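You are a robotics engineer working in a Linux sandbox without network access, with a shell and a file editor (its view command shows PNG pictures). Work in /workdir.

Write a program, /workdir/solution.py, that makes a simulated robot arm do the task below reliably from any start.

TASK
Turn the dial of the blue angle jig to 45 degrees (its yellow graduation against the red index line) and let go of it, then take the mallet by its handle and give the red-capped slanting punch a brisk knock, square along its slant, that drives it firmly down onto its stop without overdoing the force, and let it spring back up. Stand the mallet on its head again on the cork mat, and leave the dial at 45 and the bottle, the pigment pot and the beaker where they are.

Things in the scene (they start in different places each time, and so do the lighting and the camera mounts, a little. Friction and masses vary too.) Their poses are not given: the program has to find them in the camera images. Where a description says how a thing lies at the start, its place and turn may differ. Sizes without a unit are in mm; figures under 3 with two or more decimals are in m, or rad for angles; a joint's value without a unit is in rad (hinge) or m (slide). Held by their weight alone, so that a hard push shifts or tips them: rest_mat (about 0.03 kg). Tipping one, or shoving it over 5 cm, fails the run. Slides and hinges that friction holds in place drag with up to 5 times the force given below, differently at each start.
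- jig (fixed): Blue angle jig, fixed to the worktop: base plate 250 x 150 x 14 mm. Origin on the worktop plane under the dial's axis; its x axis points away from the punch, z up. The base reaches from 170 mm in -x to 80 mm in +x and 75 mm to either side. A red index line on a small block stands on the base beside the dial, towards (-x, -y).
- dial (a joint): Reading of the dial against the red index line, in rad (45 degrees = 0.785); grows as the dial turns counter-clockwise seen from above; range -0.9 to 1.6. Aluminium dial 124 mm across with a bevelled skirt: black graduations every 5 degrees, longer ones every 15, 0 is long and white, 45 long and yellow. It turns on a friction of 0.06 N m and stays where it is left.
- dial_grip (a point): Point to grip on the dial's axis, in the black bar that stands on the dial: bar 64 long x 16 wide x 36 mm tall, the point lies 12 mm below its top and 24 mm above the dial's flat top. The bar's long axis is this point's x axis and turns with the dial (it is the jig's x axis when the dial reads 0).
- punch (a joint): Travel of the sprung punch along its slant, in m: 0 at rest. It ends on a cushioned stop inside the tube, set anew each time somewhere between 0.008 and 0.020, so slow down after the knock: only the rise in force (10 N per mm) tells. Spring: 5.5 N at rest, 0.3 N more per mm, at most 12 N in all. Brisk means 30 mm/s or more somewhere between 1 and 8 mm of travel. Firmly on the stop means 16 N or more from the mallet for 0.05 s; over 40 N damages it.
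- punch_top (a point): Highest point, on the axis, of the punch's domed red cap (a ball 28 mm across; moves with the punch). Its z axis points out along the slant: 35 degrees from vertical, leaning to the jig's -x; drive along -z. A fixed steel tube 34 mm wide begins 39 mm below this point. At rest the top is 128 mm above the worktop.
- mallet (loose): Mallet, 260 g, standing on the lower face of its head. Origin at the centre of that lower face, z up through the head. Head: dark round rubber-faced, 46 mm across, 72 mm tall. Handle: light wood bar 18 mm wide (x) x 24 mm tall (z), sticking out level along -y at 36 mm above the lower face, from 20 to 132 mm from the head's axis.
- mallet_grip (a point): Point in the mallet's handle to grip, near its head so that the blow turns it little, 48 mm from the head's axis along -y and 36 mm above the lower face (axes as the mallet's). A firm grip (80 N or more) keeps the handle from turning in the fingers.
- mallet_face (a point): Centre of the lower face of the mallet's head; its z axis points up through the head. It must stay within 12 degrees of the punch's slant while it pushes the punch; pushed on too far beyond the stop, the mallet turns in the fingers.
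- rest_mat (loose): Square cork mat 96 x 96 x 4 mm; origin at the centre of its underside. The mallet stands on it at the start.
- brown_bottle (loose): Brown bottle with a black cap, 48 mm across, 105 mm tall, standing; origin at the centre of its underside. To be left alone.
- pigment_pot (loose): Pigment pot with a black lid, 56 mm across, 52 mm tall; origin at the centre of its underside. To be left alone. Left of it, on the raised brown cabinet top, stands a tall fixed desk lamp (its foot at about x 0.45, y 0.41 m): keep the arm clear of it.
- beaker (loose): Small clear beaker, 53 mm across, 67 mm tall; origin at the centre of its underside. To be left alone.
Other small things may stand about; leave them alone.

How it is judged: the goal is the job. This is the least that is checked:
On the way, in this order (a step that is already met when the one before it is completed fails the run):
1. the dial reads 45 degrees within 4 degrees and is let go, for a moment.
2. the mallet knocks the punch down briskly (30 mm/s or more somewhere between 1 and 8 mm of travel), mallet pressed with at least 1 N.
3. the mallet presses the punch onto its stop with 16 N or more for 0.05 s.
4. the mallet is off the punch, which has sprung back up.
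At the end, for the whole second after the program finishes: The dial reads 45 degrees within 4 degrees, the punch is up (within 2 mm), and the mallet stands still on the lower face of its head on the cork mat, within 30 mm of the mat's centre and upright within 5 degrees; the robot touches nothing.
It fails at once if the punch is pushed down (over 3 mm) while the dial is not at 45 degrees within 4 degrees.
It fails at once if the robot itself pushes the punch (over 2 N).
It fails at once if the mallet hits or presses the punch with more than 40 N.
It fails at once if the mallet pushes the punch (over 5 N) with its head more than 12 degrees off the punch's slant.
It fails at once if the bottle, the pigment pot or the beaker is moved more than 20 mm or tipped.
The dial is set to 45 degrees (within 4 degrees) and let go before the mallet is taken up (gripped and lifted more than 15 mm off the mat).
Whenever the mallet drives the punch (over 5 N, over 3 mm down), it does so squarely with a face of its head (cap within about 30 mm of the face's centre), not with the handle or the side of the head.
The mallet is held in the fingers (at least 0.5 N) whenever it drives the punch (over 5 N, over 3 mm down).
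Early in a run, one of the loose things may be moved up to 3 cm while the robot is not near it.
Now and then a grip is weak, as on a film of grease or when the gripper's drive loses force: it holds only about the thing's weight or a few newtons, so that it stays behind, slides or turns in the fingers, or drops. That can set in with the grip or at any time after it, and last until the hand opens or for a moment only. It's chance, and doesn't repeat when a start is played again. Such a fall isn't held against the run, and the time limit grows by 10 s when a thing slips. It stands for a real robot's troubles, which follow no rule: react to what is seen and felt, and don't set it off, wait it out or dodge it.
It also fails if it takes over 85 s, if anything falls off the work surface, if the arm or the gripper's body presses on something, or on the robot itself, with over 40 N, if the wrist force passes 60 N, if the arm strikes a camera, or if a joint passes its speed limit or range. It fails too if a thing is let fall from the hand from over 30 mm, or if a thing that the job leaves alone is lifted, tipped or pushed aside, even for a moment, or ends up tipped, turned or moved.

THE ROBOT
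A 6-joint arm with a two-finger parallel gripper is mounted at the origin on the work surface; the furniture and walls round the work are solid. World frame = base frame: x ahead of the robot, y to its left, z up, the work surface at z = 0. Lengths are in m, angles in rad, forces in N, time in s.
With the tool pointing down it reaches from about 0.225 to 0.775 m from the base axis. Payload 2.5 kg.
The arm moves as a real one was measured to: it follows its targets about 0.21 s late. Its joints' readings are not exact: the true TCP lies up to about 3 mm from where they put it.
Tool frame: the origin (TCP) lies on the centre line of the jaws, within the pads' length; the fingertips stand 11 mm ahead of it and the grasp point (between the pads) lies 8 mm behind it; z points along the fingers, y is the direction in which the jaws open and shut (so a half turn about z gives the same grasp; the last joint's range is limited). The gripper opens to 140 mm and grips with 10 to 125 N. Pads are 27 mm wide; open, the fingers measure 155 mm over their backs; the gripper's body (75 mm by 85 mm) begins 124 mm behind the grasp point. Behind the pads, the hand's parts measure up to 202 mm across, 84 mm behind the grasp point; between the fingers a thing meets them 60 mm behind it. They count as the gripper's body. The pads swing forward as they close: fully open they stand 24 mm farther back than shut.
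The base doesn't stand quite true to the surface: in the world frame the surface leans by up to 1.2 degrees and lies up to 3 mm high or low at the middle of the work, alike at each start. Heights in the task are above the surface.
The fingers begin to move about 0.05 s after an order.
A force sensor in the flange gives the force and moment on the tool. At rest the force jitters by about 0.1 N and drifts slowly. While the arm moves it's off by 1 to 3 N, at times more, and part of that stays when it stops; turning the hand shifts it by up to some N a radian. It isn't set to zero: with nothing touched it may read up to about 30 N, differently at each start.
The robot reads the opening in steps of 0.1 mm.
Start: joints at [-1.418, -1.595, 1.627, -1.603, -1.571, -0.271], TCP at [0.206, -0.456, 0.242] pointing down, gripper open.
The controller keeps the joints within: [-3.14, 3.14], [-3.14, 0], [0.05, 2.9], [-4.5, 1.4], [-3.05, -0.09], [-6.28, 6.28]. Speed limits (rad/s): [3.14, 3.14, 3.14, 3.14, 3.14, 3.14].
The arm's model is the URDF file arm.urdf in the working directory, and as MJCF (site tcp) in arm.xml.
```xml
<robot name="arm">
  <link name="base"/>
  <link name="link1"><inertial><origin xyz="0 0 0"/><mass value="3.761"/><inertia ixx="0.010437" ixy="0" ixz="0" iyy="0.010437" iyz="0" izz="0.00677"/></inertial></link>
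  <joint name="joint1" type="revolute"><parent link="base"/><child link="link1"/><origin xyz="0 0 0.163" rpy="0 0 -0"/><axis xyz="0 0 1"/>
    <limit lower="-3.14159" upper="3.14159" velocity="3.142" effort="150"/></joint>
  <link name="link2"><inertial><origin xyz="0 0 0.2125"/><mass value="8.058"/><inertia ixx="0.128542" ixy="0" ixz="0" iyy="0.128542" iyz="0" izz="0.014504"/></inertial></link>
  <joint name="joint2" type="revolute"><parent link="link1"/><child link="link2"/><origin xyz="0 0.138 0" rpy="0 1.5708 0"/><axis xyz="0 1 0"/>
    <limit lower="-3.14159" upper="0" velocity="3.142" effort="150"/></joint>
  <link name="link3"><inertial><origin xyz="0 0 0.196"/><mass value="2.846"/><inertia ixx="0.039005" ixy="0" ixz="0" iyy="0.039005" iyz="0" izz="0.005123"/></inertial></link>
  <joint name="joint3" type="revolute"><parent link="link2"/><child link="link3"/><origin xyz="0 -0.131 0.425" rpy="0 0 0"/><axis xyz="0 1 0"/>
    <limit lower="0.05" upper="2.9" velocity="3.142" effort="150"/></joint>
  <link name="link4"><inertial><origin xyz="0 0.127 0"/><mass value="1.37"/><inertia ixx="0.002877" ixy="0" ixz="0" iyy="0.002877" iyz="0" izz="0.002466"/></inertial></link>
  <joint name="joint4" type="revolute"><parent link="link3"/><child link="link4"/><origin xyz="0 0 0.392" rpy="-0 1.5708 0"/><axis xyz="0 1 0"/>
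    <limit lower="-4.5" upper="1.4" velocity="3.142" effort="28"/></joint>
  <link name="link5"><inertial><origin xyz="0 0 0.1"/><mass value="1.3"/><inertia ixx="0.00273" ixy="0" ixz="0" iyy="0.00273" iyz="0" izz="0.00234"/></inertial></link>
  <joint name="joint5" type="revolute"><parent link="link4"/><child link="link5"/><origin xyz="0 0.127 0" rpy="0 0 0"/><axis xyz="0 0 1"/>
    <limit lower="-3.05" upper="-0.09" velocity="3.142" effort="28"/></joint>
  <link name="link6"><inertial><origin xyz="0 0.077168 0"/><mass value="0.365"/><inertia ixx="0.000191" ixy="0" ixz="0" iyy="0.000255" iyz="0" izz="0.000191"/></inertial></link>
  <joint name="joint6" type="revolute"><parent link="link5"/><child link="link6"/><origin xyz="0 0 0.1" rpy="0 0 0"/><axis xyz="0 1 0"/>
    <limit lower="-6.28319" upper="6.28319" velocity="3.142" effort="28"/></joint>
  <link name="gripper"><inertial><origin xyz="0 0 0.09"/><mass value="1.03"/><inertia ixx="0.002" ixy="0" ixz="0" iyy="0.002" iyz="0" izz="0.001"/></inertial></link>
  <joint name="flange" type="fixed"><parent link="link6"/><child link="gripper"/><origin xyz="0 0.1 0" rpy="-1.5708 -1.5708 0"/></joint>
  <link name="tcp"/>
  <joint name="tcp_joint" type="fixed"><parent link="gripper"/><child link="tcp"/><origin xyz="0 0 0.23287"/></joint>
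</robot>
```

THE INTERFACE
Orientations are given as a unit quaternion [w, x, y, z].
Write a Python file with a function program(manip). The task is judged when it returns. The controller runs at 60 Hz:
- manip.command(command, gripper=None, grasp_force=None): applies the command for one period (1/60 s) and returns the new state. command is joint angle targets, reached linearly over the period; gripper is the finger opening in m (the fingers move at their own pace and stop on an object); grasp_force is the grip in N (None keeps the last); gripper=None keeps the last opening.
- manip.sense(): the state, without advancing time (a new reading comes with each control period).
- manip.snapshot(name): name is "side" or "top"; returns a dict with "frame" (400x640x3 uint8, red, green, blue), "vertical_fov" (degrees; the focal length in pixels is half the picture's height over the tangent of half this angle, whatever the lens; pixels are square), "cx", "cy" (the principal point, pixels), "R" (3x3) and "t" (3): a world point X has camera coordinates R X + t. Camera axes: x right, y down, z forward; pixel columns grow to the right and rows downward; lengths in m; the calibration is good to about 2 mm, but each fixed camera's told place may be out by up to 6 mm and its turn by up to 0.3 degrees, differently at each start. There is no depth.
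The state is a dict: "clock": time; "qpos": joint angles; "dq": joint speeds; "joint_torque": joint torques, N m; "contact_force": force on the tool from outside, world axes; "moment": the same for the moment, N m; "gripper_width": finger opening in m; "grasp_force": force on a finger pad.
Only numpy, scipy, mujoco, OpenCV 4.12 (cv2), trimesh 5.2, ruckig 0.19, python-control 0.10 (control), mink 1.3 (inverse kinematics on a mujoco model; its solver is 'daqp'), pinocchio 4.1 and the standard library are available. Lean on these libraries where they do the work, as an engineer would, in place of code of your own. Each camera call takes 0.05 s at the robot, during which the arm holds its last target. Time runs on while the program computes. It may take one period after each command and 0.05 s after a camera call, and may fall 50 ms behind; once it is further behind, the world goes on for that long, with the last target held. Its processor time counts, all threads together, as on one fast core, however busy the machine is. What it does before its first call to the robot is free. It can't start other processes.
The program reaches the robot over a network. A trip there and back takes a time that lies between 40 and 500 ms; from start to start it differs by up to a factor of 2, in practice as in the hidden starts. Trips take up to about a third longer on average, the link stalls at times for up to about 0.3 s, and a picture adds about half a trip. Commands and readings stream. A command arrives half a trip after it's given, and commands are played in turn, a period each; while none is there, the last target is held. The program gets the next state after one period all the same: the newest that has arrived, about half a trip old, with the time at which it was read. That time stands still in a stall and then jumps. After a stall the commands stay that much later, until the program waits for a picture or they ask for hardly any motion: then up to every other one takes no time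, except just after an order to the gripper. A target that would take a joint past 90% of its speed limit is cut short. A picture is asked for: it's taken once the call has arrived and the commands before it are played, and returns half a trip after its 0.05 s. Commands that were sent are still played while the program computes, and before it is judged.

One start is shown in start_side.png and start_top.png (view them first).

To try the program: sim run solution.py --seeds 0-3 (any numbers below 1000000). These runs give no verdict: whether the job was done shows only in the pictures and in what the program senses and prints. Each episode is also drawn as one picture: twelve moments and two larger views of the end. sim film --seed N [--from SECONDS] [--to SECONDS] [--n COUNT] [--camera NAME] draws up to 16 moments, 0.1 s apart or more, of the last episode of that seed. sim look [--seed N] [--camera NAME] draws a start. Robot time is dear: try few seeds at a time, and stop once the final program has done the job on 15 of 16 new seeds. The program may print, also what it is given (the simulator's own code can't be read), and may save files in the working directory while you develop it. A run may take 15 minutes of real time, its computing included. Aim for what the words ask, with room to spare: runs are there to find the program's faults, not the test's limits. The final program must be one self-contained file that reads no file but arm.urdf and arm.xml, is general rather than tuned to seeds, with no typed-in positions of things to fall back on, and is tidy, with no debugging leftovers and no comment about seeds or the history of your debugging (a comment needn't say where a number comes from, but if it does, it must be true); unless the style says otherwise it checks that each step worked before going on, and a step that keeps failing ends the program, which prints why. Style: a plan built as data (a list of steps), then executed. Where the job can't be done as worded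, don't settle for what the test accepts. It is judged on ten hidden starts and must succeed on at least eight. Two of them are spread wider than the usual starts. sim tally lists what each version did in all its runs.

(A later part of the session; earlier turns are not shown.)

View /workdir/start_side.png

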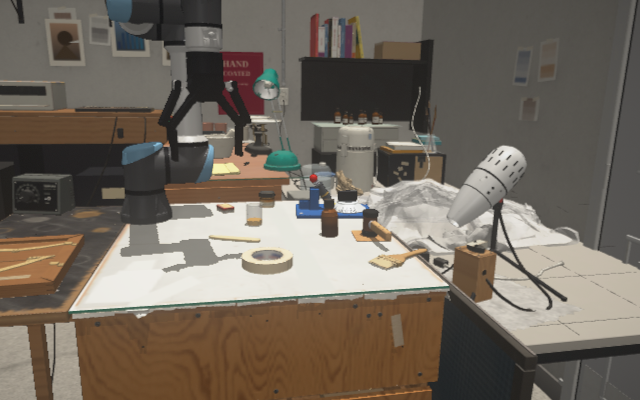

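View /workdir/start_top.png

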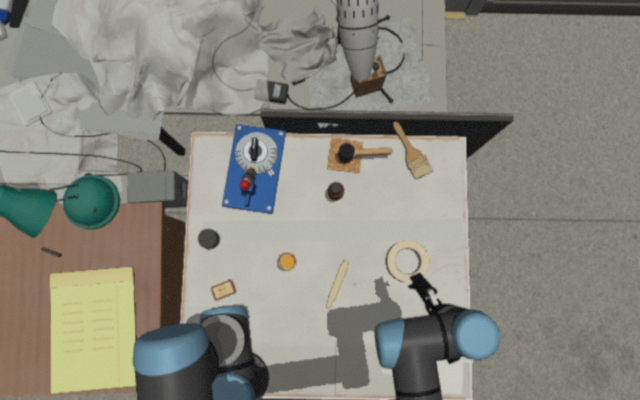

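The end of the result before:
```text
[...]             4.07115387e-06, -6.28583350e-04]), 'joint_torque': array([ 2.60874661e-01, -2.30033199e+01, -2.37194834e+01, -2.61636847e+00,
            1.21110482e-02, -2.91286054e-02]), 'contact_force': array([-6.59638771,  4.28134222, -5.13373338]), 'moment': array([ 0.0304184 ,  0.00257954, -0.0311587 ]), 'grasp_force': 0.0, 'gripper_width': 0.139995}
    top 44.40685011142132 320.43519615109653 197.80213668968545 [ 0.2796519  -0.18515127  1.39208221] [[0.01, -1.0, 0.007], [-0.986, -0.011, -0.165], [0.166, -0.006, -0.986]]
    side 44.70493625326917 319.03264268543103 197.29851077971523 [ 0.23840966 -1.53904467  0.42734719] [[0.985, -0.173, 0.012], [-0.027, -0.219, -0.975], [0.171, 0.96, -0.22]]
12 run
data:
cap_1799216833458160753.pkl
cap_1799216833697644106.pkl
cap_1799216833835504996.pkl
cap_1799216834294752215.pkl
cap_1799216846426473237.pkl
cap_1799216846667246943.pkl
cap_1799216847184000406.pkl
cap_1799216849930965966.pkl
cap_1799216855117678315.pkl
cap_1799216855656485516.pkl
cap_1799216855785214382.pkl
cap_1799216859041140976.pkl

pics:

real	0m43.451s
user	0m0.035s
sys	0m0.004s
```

```bash
cd /workdir; cd data
i=0; for n in 833835504996 833697644106 833458160753 834294752215 846667246943 847184000406 846426473237 849930965966 855117678315 855785214382 855656485516 859041140976; do mv cap_1799216$n.pkl s$i.pkl; i=$((i+1)); done; cd ..
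cat > dev/mont.py <<'E'
import pickle,cv2,numpy as np
T=[];S=[]
for i in range(12):
    d=pickle.load(open(f'data/s{i}.pkl','rb'))
    T.append(cv2.resize(d['top']['frame'][90:310,170:470,::-1],None,fx=2,fy=2,interpolation=cv2.INTER_CUBIC))
    S.append(cv2.resize(d['side']['frame'][150:280,230:430,::-1],None,fx=3,fy=3,interpolation=cv2.INTER_CUBIC))
for n,L in (('t',T),('s',S)):
    cv2.imwrite(f'/tmp/{n}.png',np.vstack([np.hstack(L[i:i+3]) for i in range(0,12,3)]))
E
python dev/mont.py
```

View /tmp/t.png

View /tmp/s.png

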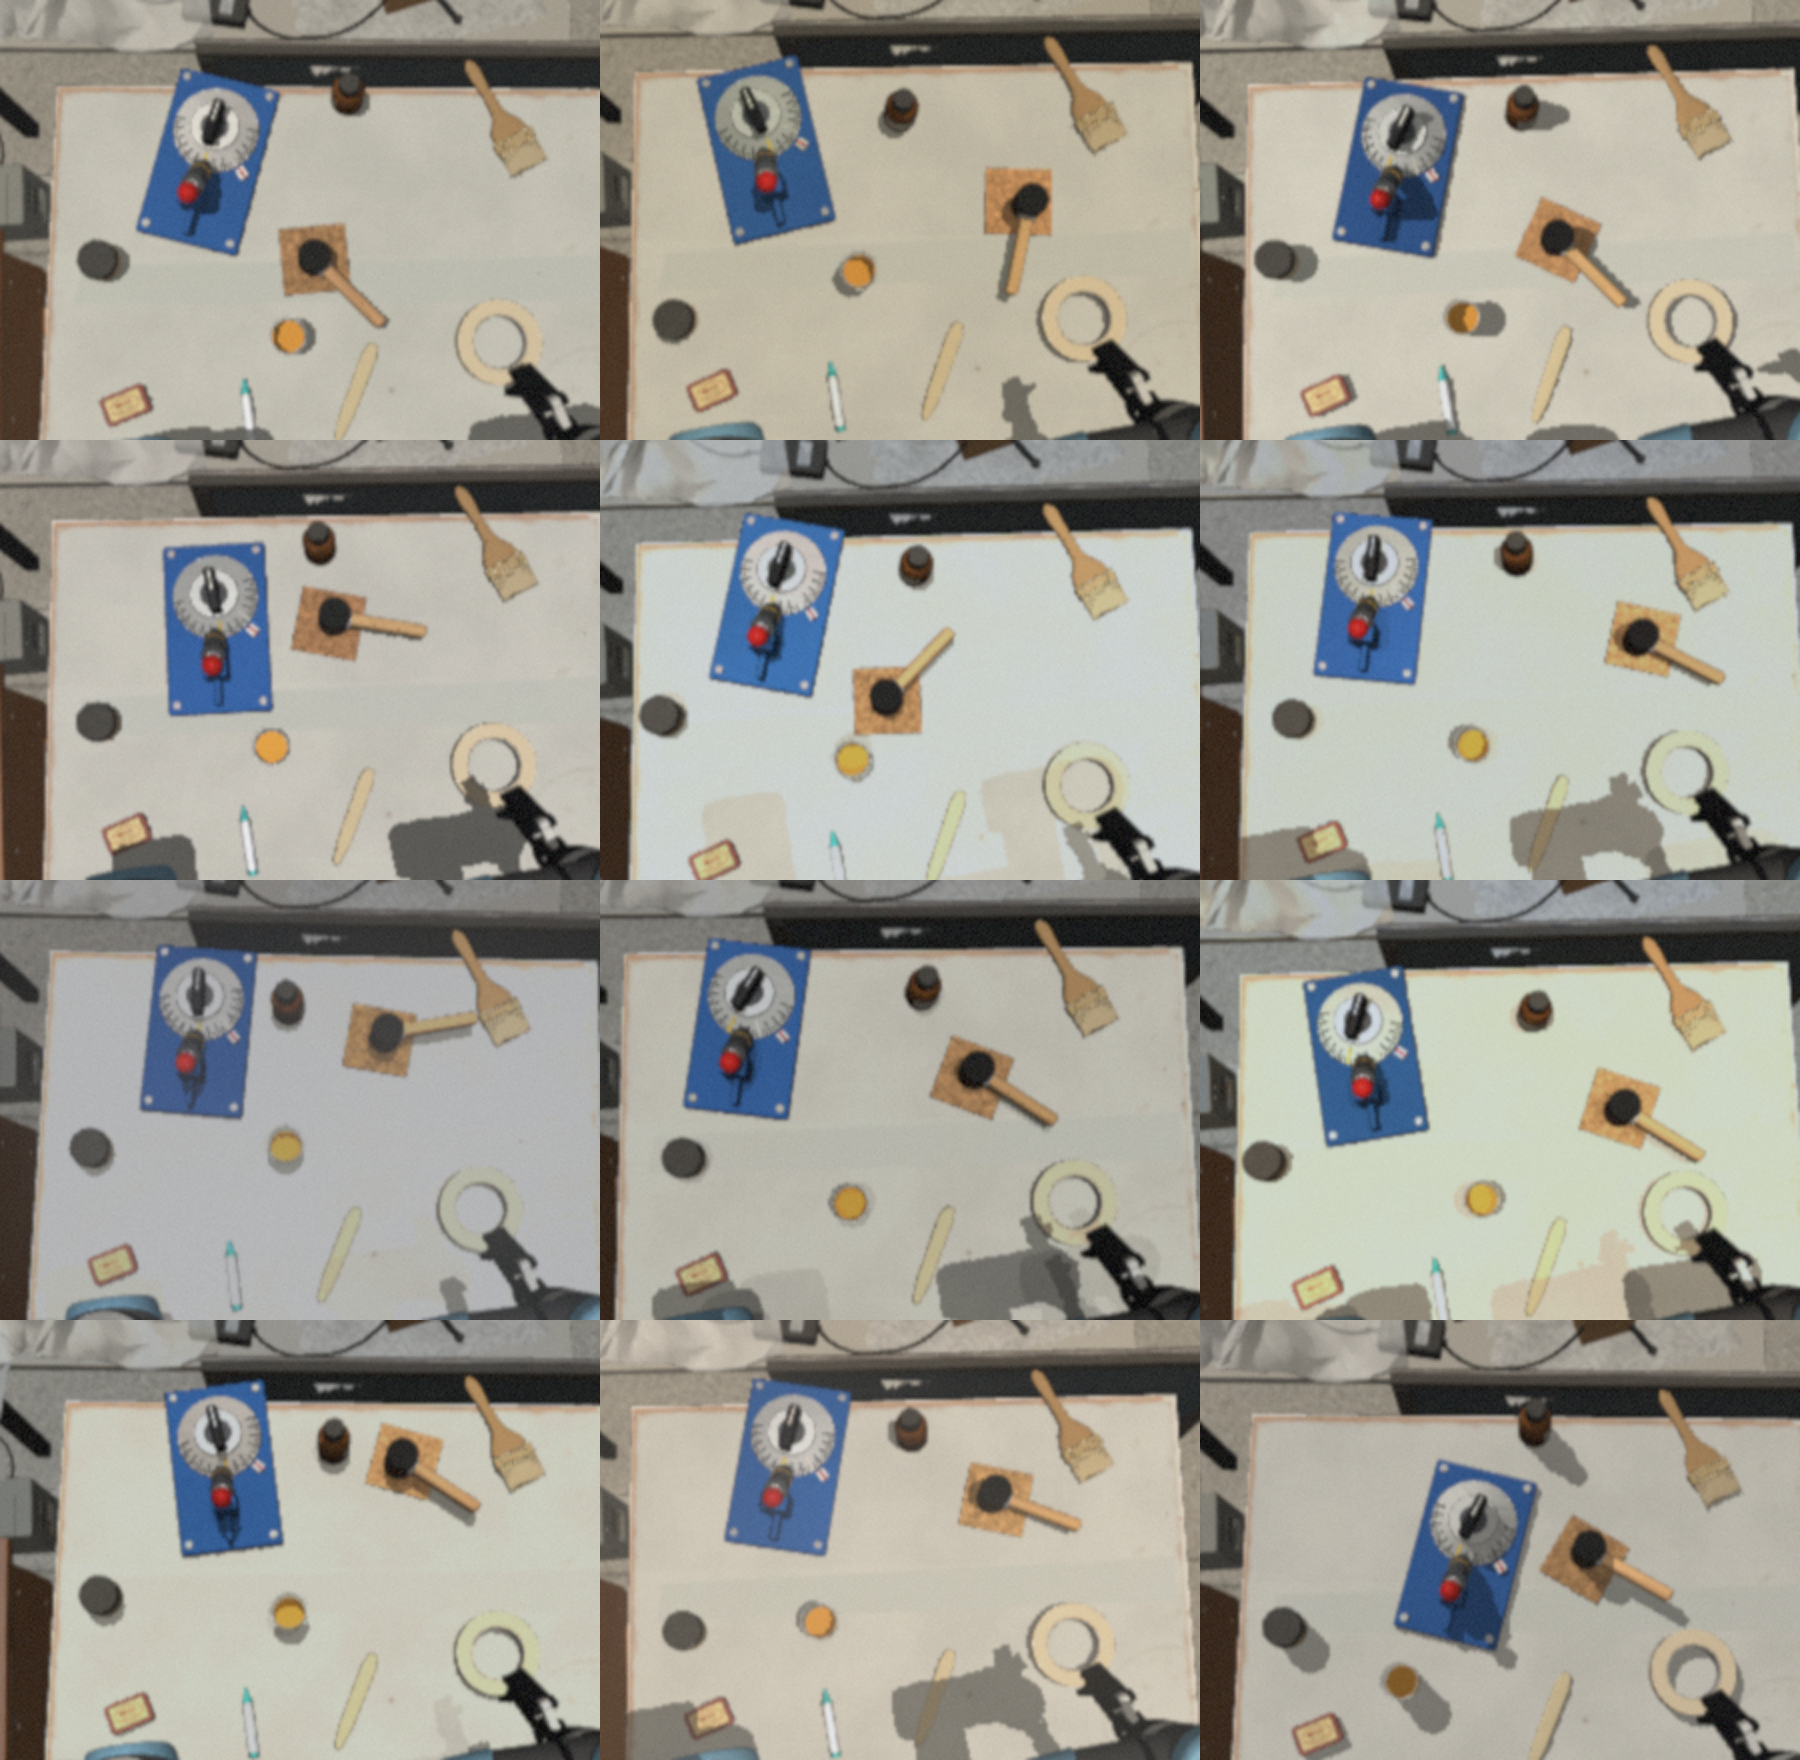

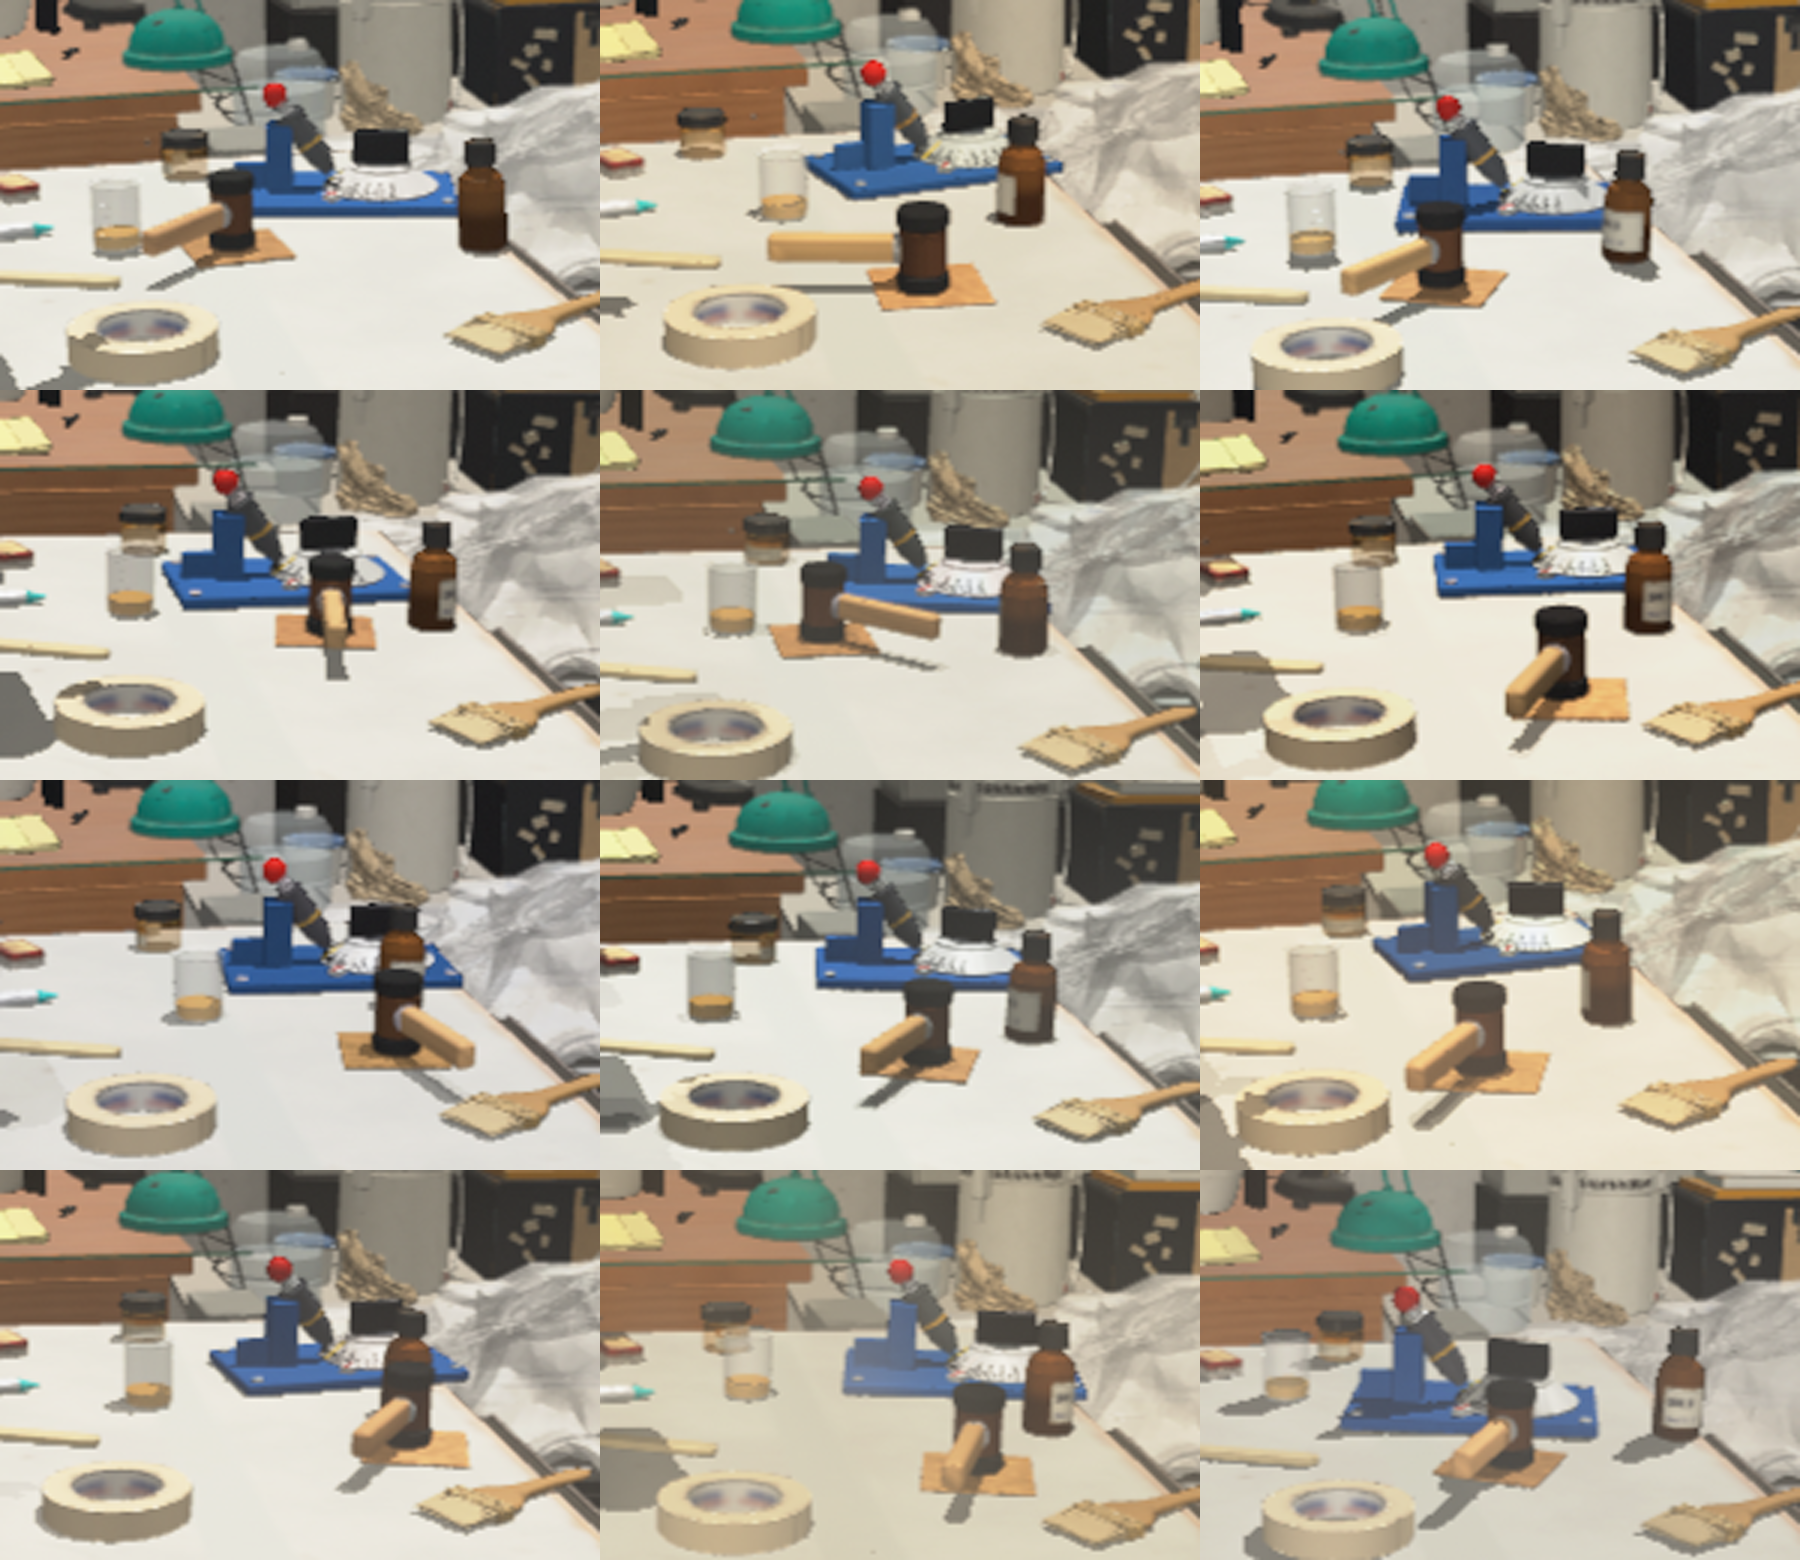

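```bash
cd /workdir; cat > dev/vis.py <<'E'
import numpy as np, cv2
from scipy.optimize import minimize
from scipy.spatial.transform import Rotation

def rot_z(a):
    c, s = np.cos(a), np.sin(a)
    return np.array([[c, -s, 0], [s, c, 0], [0, 0, 1.0]])

def box(x, y, z):
    return np.array([[a, b, c] for a in x for b in y for c in z], float)

def cylinder(radius, z, n=16):
    a = np.arange(n) * 2 * np.pi / n
    return np.array([[radius * np.cos(t), radius * np.sin(t), h] for h in z for t in a])

class View:
    def __init__(self, shot):
        self.R, self.t = np.array(shot["R"]), np.array(shot["t"])
        frame = shot["frame"].astype(np.float32)
        self.f = frame.shape[0] / 2 / np.tan(np.radians(shot["vertical_fov"]) / 2)
        self.c = np.array([shot["cx"], shot["cy"]])
        self.eye = -self.R.T @ self.t
        g = np.array([[x, y, 0] for x in np.linspace(.3, .65, 20) for y in np.linspace(-.4, .2, 30)])
        s = sample(frame, self.project(g)); lum = s.sum(1)
        white = np.median(s[lum >= np.median(lum)], axis=0)
        self.rgb = frame / white
        r, g, b = cv2.split(self.rgb)
        self.light = (r + g + b) / 3
        self.blue = (b - r) / (b + r + .15)
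        self.red = r - np.maximum(g, b)
        self.warm = r - b
    def project(self, p):
        q = np.asarray(p) @ self.R.T + self.t
        return q[..., :2] / q[..., 2:] * self.f + self.c
    def ray(self, px):
        px = np.asarray(px, float)
        return np.concatenate([(px - self.c) / self.f, np.ones(px.shape[:-1] + (1,))], -1) @ self.R
    def at_height(self, px, z):
        d = self.ray(px)
        return self.eye + d * (z - self.eye[2]) / d[..., 2:]

def sample(img, px):
    px = np.asarray(px, np.float32)
    out = cv2.remap(img, px.reshape(1, -1, 2), None, cv2.INTER_LINEAR, borderMode=cv2.BORDER_REPLICATE)
    return out.reshape(px.shape[:-1] + img.shape[2:])

def outline(px, n=60):
    hull = cv2.convexHull(px.astype(np.float32))[:, 0].astype(float)
    edge = np.roll(hull, -1, 0) - hull
    length = np.linalg.norm(edge, axis=1)
    return hull, edge, length

def contrast(img, px, per_edge=8, gap=1.0):
    hull, edge, length = outline(px)
    normal = np.c_[edge[:, 1], -edge[:, 0]] / (length[:, None] + 1e-9)
    u = (np.arange(per_edge) + .5) / per_edge
    p = hull[:, None] + edge[:, None] * u[:, None]
    v = sample(img, np.stack([p - gap * normal[:, None], p + gap * normal[:, None]]))
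    return (v[0] - v[1]).mean(1) @ length / length.sum()

def refine(score, x0, step):
    x0, step = np.asarray(x0, float), np.asarray(step, float)
    n = len(x0)
    r = minimize(lambda u: -score(x0 + u * step), np.zeros(n), method="Nelder-Mead",
                 options=dict(initial_simplex=np.vstack([np.zeros(n), np.eye(n)]), xatol=.03, fatol=1, maxfev=80*n))
    return x0 + r.x * step, -r.fun

def place(points, x, y, yaw, z=0):
    return points @ rot_z(yaw).T + [x, y, z]

def blobs(mask, lo, hi):
    n, lab, st, cen = cv2.connectedComponentsWithStats(mask.astype(np.uint8))
    return [(cen[i], np.argwhere(lab == i)[:, ::-1]) for i in range(1, n) if lo <= st[i, 4] <= hi]

PLATE = box((-.17, .08), (-.075, .075), (0, .014))
def find_jig(v):
    best=None
    for c, px in blobs(v.blue > .15, 1000, 6000):
        p = v.at_height(px, .014)[:, :2]
        (cx, cy), (w, h), a = cv2.minAreaRect(p.astype(np.float32))
        if w < h: w, h, a = h, w, a + 90
        err = abs(w - .25) + abs(h - .15)
        if best is None or err < best[0]: best = err, np.array([cx, cy]), np.radians((a + 90) % 180 - 90)
    err, c, yaw = best
    c = c + rot_z(yaw)[:2, 0] * .045
    x, s = refine(lambda x: contrast(v.blue, v.project(place(PLATE, *x)), 24), [*c, yaw], [.002, .002, .02])
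    return x, s, err

def ball(v, near, rad):
    c = v.project(near); 
    bl = [b for b in blobs(v.red > .22, 15, 200) if np.linalg.norm(b[0]-c) < rad]
    b = min(bl, key=lambda b: np.linalg.norm(b[0]-c))
    r = .014 * v.f / np.linalg.norm(near - v.eye)
    ring = cylinder(r, [0])[:, :2]
    redness = v.red / (v.rgb[..., 0] + .2)
    x, s = refine(lambda x: contrast(redness, ring + x, 2), b[0], [.5, .5])
    return x
E
cat > dev/t1.py <<'E'
import sys,pickle,time; sys.path.insert(0,'dev')
from vis import *
np.set_printoptions(precision=4,suppress=True,linewidth=200)
T=[];S=[]
for i in range(12):
    d=pickle.load(open(f'data/s{i}.pkl','rb'))
    t0=time.process_time()
    v=View(d['top']); w=View(d['side']); j,s,e=find_jig(v); j2=find_jig(View(d['top2']))[0]
    near=place(np.array([-.11,0,.1165]),*j)
    b=v.at_height(ball(v,near,12),.1165); bs=ball(w,b,12)
    loc=(b-[j[0],j[1],0])@rot_z(j[2])
    dd=w.ray(bs); ps=w.eye+dd*(b[1]-w.eye[1])/dd[1]
    print(i,j,round(s,2),round(e,3),(j2-j)*1000,'ball',loc,'side-top',(ps-b)*1000,time.process_time()-t0)
    gx,gy=np.meshgrid(np.arange(-.18,.09,.0005),np.arange(.09,-.09,-.0005))
    g=place(np.stack([gx,gy,0*gx+.025],-1),*j)
    T.append(cv2.remap(v.rgb,v.project(g).astype(np.float32),None,cv2.INTER_CUBIC))
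    gx,gz=np.meshgrid(np.arange(-.18,.09,.0005),np.arange(.15,-.03,-.0005))
    g=place(np.stack([gx,0*gx,gz],-1),*j)
    S.append(cv2.remap(w.rgb,(w.project(g)+bs-w.project(b)).astype(np.float32),None,cv2.INTER_CUBIC))
for n,L in (('t',T),('s',S)):
    cv2.imwrite(f'/tmp/{n}.png',np.clip(np.vstack([np.hstack(L[i:i+3]) for i in range(0,12,3)])[...,::-1]*210,0,255).astype(np.uint8))
E
python dev/t1.py
```

View /tmp/t.png

View /tmp/s.png

```text
0 [ 0.6372 -0.0594 -0.2497] 0.25 0.003 [0.1217 0.4901 4.6318] ball [-0.1157  0.001   0.1165] side-top [-3.7285 -0.     -4.1493] 0.139083501
1 [0.6225 0.002  0.2206] 0.22 0.001 [ 0.0602 -0.0443  0.8458] ball [-0.1151  0.0013  0.1165] side-top [12.1487 -0.     -8.7998] 0.06480470999999999
2 [ 0.62   -0.055  -0.2083] 0.23 0.006 [ 0.0191 -0.0387 -0.4192] ball [-0.1158  0.0017  0.1165] side-top [-5.806   0.      2.3912] 0.06688507100000018
3 [ 0.5801 -0.071   0.0406] 0.23 0.006 [-0.1487 -0.0916  1.5516] ball [-0.1159  0.0004  0.1165] side-top [ 4.4948 -0.     -7.056 ] 0.061327215999999796
4 [ 0.6431 -0.0391 -0.2239] 0.22 0.001 [-0.128   0.3585  5.1388] ball [-0.1159 -0.0011  0.1165] side-top [ 4.7773  0.     -3.4938] 0.060723102999999945
5 [ 0.6413 -0.0165 -0.1169] 0.21 0.001 [ 0.0122  0.0449 -0.8845] ball [-0.1162 -0.0003  0.1165] side-top [-2.6341 -0.      1.9799] 0.057807895999999914
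6 [ 0.6285 -0.0542 -0.0578] 0.17 0.006 [-0.3287  0.0933  0.3458] ball [-0.1147  0.0018  0.1165] side-top [3.8622 0.     0.1423] 0.05608649199999993
7 [ 0.6344 -0.0072 -0.1324] 0.24 0.008 [0.2269 0.2872 0.8919] ball [-0.1166  0.0007  0.1165] side-top [-4.4016  0.     -2.6139] 0.05623987699999988
8 [ 0.6177 -0.003   0.1413] 0.21 0.003 [ 0.1179 -0.0304  2.1498] ball [-0.1162  0.0002  0.1165] side-top [ 4.8065  0.     -6.6206] 0.0577329230000001
9 [ 0.6526 -0.0562  0.1312] 0.26 0.006 [-0.0719 -0.0173  1.2503] ball [-0.1153  0.0017  0.1165] side-top [-12.4306   0.      -1.3473] 0.0609266100000001
10 [ 0.6487 -0.062  -0.1796] 0.2 0.002 [0.1374 0.2047 1.6356] ball [-0.1142  0.0012  0.1165] side-top [-2.4451  0.      1.6637] 0.05873712699999967
11 [ 0.5308 -0.1533 -0.2343] 0.23 0.006 [-0.0032  0.0373  1.6253] ball [-0.114   0.0022  0.1165] side-top [ 7.0074 -0.      3.1177] 0.06542633699999989
```

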